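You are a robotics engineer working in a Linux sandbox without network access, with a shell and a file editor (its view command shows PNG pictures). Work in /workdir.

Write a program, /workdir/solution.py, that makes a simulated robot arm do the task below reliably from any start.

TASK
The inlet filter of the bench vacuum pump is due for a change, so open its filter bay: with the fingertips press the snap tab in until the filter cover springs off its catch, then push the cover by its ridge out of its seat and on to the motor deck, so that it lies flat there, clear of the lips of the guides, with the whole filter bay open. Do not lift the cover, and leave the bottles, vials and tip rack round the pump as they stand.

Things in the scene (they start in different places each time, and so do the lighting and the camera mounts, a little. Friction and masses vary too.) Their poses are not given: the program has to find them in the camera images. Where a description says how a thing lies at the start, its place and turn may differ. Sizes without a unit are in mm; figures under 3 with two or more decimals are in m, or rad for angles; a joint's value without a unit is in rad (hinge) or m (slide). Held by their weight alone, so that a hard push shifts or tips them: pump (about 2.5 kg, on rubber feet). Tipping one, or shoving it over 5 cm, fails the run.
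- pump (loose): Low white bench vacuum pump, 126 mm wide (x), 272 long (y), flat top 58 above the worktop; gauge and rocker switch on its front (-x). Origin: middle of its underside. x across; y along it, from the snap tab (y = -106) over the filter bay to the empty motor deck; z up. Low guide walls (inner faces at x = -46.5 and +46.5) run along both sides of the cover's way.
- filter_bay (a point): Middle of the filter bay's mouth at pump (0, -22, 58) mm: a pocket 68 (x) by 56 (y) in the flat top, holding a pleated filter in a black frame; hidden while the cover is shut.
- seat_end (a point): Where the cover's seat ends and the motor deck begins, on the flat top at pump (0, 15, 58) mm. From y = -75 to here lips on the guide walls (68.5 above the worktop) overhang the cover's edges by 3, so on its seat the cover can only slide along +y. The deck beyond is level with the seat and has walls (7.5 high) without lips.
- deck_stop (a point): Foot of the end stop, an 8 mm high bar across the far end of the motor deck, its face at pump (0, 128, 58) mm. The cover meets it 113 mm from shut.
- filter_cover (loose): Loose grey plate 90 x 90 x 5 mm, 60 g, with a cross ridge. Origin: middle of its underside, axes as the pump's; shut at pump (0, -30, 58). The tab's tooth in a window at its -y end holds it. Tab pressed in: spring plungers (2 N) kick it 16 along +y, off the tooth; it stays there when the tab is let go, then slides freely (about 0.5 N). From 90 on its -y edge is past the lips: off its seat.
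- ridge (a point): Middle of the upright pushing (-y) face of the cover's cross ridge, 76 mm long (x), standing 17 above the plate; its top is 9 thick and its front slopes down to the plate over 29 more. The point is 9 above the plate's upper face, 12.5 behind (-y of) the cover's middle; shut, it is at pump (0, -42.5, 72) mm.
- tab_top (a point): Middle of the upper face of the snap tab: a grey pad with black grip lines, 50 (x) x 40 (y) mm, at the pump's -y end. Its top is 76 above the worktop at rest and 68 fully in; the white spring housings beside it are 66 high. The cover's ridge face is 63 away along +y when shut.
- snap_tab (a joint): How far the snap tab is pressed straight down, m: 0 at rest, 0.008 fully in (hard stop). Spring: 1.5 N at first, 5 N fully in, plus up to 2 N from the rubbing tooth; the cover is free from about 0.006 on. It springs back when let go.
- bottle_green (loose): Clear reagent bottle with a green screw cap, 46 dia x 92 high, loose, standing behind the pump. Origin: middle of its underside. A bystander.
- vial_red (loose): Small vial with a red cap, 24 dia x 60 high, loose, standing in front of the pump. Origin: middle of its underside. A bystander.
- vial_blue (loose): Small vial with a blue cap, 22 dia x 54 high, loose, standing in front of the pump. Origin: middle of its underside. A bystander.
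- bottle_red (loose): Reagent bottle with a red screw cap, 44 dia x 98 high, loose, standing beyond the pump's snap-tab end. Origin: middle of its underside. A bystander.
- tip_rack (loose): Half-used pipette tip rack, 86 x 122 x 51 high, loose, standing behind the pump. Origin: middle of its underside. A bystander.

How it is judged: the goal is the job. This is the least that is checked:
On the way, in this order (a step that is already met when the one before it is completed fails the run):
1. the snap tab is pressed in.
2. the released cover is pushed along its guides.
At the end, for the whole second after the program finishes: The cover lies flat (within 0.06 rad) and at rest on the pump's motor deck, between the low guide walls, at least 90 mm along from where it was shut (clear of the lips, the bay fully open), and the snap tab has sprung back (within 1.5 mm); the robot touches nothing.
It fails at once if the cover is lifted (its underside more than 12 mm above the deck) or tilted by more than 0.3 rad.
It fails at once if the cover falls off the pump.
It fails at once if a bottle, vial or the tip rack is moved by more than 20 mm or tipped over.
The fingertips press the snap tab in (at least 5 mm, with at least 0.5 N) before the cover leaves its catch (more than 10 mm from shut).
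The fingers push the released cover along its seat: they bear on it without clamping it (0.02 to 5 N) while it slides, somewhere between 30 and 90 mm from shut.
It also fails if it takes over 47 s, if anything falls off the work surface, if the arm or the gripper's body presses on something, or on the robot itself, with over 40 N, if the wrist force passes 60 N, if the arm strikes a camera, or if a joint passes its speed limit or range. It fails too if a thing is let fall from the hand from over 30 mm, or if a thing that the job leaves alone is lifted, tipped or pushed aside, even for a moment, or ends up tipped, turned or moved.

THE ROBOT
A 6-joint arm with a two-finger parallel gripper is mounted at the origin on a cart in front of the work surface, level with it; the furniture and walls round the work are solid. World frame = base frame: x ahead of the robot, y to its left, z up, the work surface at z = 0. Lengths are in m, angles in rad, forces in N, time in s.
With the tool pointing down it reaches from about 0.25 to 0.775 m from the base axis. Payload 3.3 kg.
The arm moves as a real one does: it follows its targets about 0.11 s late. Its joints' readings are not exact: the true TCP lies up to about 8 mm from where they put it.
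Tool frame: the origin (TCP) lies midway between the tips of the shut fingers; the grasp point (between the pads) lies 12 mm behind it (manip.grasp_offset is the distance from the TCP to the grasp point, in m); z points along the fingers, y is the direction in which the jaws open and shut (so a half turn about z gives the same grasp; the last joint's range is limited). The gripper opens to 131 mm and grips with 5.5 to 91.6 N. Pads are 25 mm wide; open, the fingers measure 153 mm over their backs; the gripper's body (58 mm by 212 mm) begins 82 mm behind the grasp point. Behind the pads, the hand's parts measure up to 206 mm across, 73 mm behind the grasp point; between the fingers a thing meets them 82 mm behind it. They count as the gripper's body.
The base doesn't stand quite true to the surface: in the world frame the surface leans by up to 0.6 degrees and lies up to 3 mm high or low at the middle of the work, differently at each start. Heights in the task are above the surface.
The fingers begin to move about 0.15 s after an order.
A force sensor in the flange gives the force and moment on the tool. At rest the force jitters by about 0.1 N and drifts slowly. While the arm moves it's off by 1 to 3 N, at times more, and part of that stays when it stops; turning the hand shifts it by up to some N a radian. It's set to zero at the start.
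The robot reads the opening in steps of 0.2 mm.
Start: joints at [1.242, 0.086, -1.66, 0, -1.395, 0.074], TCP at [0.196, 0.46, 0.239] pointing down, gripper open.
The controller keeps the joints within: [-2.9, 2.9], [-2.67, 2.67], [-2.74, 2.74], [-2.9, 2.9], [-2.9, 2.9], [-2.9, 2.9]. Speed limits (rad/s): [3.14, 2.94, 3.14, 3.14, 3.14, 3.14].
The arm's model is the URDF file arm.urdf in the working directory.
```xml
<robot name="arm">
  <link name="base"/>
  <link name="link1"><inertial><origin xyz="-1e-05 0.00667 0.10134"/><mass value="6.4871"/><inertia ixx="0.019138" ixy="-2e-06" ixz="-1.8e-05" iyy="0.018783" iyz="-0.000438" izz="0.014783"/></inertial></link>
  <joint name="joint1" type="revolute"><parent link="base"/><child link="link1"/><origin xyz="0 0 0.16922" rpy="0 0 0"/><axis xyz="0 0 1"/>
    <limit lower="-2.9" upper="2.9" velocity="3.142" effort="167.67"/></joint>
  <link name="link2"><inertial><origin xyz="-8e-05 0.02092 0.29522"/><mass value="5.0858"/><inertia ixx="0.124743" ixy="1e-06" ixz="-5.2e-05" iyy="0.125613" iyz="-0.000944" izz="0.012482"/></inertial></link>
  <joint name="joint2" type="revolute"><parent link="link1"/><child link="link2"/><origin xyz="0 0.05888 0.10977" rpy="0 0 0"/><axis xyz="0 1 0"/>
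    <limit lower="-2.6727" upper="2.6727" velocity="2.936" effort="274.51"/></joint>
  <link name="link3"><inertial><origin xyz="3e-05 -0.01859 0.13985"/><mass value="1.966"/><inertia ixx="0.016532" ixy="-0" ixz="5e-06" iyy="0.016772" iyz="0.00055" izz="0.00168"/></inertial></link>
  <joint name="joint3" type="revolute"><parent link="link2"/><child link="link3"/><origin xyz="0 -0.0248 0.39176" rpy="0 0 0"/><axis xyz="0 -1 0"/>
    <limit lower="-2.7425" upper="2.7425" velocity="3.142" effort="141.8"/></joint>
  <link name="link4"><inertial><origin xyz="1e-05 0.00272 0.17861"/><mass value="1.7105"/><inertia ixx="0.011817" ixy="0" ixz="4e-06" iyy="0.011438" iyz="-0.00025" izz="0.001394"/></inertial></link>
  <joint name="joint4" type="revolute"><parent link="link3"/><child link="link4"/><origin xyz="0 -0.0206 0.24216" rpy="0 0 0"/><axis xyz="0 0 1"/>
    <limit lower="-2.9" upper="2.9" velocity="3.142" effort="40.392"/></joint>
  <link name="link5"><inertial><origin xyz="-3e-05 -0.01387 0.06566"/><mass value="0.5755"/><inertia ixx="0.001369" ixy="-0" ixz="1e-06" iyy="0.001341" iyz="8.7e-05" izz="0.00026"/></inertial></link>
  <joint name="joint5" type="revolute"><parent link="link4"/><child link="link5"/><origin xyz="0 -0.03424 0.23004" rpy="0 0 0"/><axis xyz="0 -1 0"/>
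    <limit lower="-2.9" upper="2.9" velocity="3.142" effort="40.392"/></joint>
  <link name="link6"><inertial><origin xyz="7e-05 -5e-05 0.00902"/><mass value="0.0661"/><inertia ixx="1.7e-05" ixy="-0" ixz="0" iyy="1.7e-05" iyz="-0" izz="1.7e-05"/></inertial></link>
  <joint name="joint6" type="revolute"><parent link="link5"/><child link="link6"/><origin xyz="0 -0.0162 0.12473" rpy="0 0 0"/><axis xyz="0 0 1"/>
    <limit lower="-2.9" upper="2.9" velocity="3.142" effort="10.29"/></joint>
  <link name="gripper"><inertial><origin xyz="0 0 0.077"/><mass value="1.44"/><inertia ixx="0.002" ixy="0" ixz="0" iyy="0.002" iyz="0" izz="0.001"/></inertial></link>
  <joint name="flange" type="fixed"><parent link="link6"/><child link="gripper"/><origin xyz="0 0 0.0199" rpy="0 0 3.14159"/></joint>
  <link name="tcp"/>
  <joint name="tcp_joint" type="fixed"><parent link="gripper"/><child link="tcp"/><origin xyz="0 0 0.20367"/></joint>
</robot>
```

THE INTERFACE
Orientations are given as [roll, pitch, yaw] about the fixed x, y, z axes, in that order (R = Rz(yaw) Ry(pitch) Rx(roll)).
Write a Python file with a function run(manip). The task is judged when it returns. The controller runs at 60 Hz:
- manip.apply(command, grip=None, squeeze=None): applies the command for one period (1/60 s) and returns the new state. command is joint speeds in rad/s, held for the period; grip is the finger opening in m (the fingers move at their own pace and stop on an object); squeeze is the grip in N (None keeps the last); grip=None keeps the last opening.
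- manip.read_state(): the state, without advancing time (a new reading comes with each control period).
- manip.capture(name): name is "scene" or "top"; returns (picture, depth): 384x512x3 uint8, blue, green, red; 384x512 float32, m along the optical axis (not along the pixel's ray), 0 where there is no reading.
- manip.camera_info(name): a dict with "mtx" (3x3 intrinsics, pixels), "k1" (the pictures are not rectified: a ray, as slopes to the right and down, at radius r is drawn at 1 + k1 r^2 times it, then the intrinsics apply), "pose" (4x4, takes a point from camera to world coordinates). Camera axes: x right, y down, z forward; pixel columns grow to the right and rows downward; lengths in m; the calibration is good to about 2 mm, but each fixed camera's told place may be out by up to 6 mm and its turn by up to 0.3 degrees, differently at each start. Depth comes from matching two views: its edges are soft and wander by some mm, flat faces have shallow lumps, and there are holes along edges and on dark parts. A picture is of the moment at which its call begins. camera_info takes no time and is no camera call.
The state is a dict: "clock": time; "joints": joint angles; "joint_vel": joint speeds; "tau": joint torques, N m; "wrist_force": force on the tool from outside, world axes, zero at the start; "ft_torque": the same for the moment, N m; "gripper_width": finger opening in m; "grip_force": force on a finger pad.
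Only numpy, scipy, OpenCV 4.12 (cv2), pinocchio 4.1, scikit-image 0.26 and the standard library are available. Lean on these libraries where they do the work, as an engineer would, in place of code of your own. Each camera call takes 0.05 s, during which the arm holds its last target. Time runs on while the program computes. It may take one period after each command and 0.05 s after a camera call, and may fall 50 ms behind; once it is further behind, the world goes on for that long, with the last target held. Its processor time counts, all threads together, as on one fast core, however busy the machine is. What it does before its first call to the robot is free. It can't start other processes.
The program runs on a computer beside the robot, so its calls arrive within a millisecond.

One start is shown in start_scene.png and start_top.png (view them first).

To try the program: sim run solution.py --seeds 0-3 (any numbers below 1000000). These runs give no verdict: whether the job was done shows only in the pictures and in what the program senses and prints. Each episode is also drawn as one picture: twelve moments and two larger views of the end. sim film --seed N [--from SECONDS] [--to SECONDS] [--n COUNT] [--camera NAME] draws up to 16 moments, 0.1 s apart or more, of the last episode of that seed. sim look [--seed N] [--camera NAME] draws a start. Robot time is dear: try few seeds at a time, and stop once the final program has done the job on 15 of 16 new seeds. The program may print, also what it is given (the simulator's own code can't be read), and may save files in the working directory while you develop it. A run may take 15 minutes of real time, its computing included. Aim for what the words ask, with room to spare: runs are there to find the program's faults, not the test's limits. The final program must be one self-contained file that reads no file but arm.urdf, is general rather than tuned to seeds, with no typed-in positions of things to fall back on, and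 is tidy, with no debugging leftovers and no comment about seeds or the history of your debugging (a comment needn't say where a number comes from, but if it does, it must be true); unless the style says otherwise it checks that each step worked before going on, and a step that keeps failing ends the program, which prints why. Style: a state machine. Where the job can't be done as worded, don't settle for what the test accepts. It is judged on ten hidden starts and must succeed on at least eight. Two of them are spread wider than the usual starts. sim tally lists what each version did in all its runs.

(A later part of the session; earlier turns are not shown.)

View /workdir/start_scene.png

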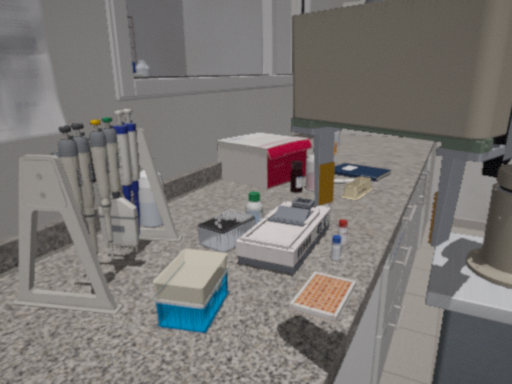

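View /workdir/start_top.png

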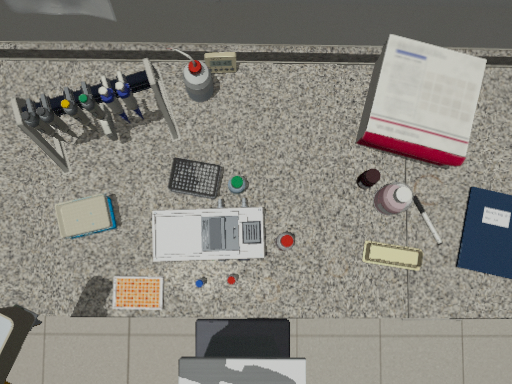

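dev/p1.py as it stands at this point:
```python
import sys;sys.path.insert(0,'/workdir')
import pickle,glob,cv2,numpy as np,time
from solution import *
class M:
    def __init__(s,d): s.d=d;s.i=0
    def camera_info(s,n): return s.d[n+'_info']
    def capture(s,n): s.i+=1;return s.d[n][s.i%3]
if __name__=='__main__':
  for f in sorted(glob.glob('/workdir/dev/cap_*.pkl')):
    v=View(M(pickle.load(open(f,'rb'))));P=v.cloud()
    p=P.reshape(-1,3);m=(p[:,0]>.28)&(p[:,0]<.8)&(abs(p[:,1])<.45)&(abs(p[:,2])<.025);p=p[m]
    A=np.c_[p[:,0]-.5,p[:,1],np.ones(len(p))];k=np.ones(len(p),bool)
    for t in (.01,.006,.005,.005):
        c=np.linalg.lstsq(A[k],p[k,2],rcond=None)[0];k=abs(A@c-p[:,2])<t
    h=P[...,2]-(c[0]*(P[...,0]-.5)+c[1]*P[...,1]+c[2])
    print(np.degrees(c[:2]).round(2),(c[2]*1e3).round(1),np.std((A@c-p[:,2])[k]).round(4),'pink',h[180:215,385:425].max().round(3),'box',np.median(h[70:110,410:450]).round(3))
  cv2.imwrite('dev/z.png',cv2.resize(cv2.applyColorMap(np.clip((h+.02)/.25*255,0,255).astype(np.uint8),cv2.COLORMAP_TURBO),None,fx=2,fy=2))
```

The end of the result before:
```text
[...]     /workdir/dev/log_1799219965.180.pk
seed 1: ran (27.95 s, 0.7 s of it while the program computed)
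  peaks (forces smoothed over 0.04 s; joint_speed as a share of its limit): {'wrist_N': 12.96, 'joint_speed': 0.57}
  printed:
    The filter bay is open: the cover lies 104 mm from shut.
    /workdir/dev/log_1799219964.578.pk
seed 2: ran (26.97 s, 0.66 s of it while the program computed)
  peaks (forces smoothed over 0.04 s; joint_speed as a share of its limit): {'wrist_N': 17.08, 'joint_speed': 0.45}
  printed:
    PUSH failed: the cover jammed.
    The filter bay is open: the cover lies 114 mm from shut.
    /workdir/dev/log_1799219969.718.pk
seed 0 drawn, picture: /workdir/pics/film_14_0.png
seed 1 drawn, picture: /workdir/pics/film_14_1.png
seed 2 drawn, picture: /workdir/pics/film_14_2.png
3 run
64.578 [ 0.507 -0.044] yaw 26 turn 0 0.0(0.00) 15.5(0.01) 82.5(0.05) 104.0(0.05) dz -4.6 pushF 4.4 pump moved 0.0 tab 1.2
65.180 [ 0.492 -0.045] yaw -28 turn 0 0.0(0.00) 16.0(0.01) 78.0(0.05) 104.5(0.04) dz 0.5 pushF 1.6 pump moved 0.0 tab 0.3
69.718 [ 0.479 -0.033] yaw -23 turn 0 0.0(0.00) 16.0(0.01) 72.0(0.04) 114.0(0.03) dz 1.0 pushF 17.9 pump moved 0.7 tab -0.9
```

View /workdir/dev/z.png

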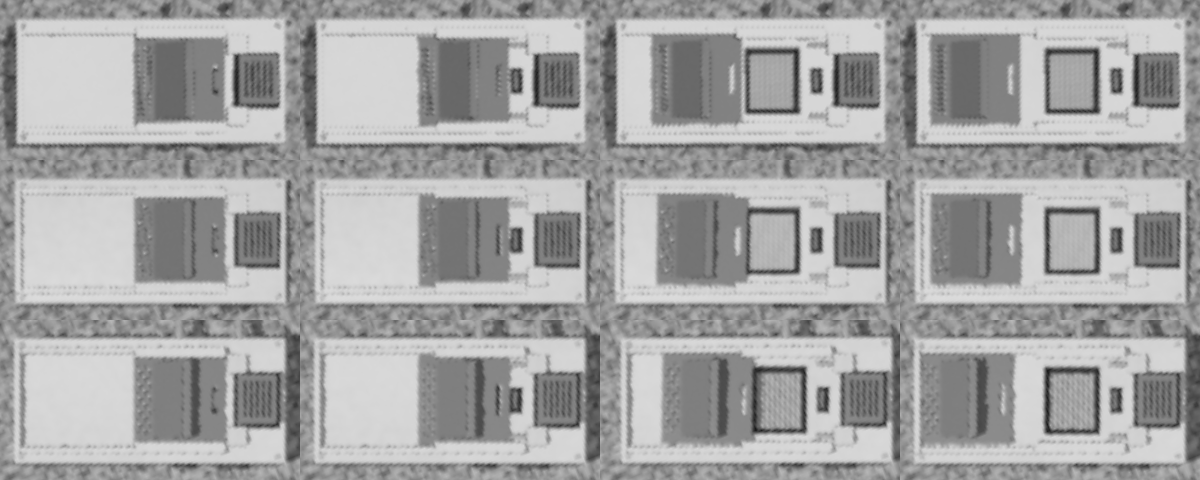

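```bash
cd /workdir/dev; cat > p5.py <<'E'
from p1 import *
np.set_printoptions(precision=3,suppress=True,linewidth=170)
d=pickle.load(open('log_1799219969.718.pk','rb'))
vs=[View(M(dict(top=d['caps'][i:i+3],top_info=d['top_info']))) for i in (0,3,6,9)]
p0=find_pump(vs[0])
outline, outward = rectangle_edges(0.0, PUMP_HALF_X, PUMP_HALF_Y, DECK_Z)
border, off_tab = rectangle_edges(TAB_Y, TAB_HALF_X + TAB_RIM, TAB_HALF_Y + TAB_RIM, TAB_IN_Z)
points, to_white = np.vstack([outline, border]), np.vstack([-outward, off_tab])
for v in vs:
    w=find_worktop(v);r=w@planar_pose(*find_plateau(v,w))
    for q in (r,find_pump(v)):
        e=np.linalg.inv(p0)@q;print((e[:2,3]*1e3),np.degrees(np.arctan2(e[1,0],e[0,0])).round(2),end=' | ')
    print()
for step in (.006,.0025):
    c=[]
    for dy in range(-14,15,2):
        a,b=vs[2].sample(vs[2].grey,p0@planar_pose(0,dy*1e-3,0),[points+step*to_white,points-step*to_white]);c.append(np.mean((a-b)/(a+b+1)))
    print(np.array(c))
E
python3 p5.py; python3 p4.py log_1799219964.578.pk;  python3 -c "
import numpy as np;np.set_printoptions(suppress=True,precision=2,linewidth=150);L=np.load('L.npy');zs=L[L[:,2]<-95,3].min();print(L[(L[:,2]>-90)&(L[:,3]<zs+6)][::6])"
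```

```text
[-1.563 -2.967] 1.46 | [0. 0.] -0.0 | 
[-1.563 -2.969] 1.46 | [-0.     0.019] -0.0 | 
[0.514 2.294] 1.46 | [-0.507  6.863] -0.14 | 
[0.514 2.295] 1.46 | [-0.089  0.686] 0.0 | 
[0.143 0.137 0.111 0.107 0.154 0.191 0.175 0.173 0.188 0.205 0.162 0.1   0.102 0.116 0.122]
[0.168 0.183 0.197 0.176 0.139 0.153 0.226 0.272 0.234 0.167 0.152 0.175 0.176 0.155 0.15 ]
64.578 [ 0.507 -0.044] yaw 26 turn 0 0.0(0.00) 15.5(0.01) 82.5(0.05) 104.0(0.05) dz -4.6 pushF 4.4 pump moved 0.0 tab 1.2
[[ 13.17   0.22 -56.75  68.9    3.16   2.56   0.43]
 [ 13.27  -0.1  -56.55  65.81   3.63   2.5   -0.3 ]
 [ 13.37  -0.01 -56.6   65.43   3.56   2.09   0.46]
 [ 13.47   0.05 -56.64  65.44   3.46   2.07   0.52]
 [ 13.57   0.06 -56.64  65.44   3.33   2.13   0.44]
 [ 13.67   0.08 -56.66  65.44   3.5    2.1    0.54]
 [ 13.77  -0.55 -56.25  64.7    3.65   1.29   0.18]
 [ 13.87  -1.76 -52.85  63.39   3.4    1.72  -0.55]
 [ 13.97  -1.52 -47.42  63.88   2.85   2.24  -0.22]
 [ 14.07  -0.61 -41.92  64.98   2.55   1.02   0.25]
 [ 14.17  -0.04 -36.63  65.58   3.38   1.53   0.56]
 [ 14.27   0.15 -31.44  65.7    2.85   1.59  -0.09]
 [ 14.37   0.21 -26.37  65.72   2.77   1.94  -0.21]
 [ 14.47   0.23 -21.38  65.74   3.13   2.28  -0.49]
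 [ 14.57   0.3  -16.3   65.75   2.74   1.94  -0.35]
 [ 14.67   0.31 -11.31  65.76   3.16   1.55  -0.13]
 [ 14.77   0.3   -6.35  65.77   3.1    1.78  -0.43]
 [ 14.87   0.29  -1.39  65.77   2.74   1.8   -0.19]
 [ 14.97   0.28   3.57  65.78   2.85   1.41  -0.05]
 [ 15.07   0.32   8.67  65.76   3.09   1.67   0.06]
 [ 15.17   0.3   13.64  65.76   2.72   1.63  -0.33]
 [ 15.27   0.27  18.57  65.76   2.84   2.38  -0.19]
 [ 15.37   0.26  22.75  65.8    3.07   1.56   0.25]
 [ 15.47   0.3   24.67  65.88   2.94   1.63  -0.09]
 [ 15.57   0.36  24.85  65.89   2.83   1.56  -0.24]
 [ 15.67   0.39  24.85  65.89   2.74   1.46  -0.19]
 [ 15.77   0.41  24.92  65.88   2.91   1.49   0.04]
 [ 15.87   0.41  24.92  65.88   2.64   1.29  -0.12]
 [ 15.97   0.22  24.45  65.91   2.65   2.63  -0.2 ]
 [ 16.07   0.82  21.6   66.59   2.67   1.99  -0.19]
 [ 16.17   1.63  19.79  66.89   3.2    2.29   0.02]
 [ 16.27   1.36  19.41  67.6    3.25   2.66  -0.39]
 [ 22.06   0.12  14.76  67.54   3.26   2.02  -0.3 ]
 [ 22.16  -0.16  14.88  65.51   3.14   2.22  -0.17]
 [ 22.26   0.02  14.8   65.46   3.4    2.25   0.24]
 [ 22.36   0.05  14.79  65.46   3.16   2.06   0.5 ]
 [ 22.46   0.05  14.79  65.46   3.08   1.88   0.31]
 [ 22.56   0.24  15.08  65.44   3.24   1.43   0.84]
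 [ 22.66   0.09  17.39  64.44   3.2    1.31   0.3 ]
 [ 22.76  -0.44  22.15  63.67   3.04   1.38   0.2 ]
 [ 22.86  -0.29  27.15  64.37   3.54   1.9    0.38]
 [ 22.96   0.11  32.    65.25   3.09   1.98   0.31]
 [ 23.06   0.28  36.86  65.66   2.99   2.01  -0.23]
 [ 23.16   0.27  41.63  65.75   3.08   1.44  -0.2 ]
 [ 23.26   0.26  45.2   65.82   3.24   1.98  -0.26]
 [ 23.36   0.33  46.38  65.88   2.89   2.05  -0.01]
 [ 23.46   0.37  46.4   65.88   2.85   1.78  -0.02]
 [ 23.56   0.38  46.39  65.88   2.88   1.78   0.1 ]
 [ 23.66   0.38  46.39  65.88   2.82   1.26  -0.  ]
 [ 23.76   0.38  46.39  65.88   3.03   1.76   0.21]
 [ 23.86   0.06  45.06  66.04   2.59   2.57  -0.08]
 [ 23.96   0.89  42.32  66.75   3.44   2.04  -0.23]
 [ 24.06   1.57  41.05  67.02   2.82   2.37  -0.71]
 [ 24.16   0.75  41.09  68.27   2.78   2.33  -0.71]]
```

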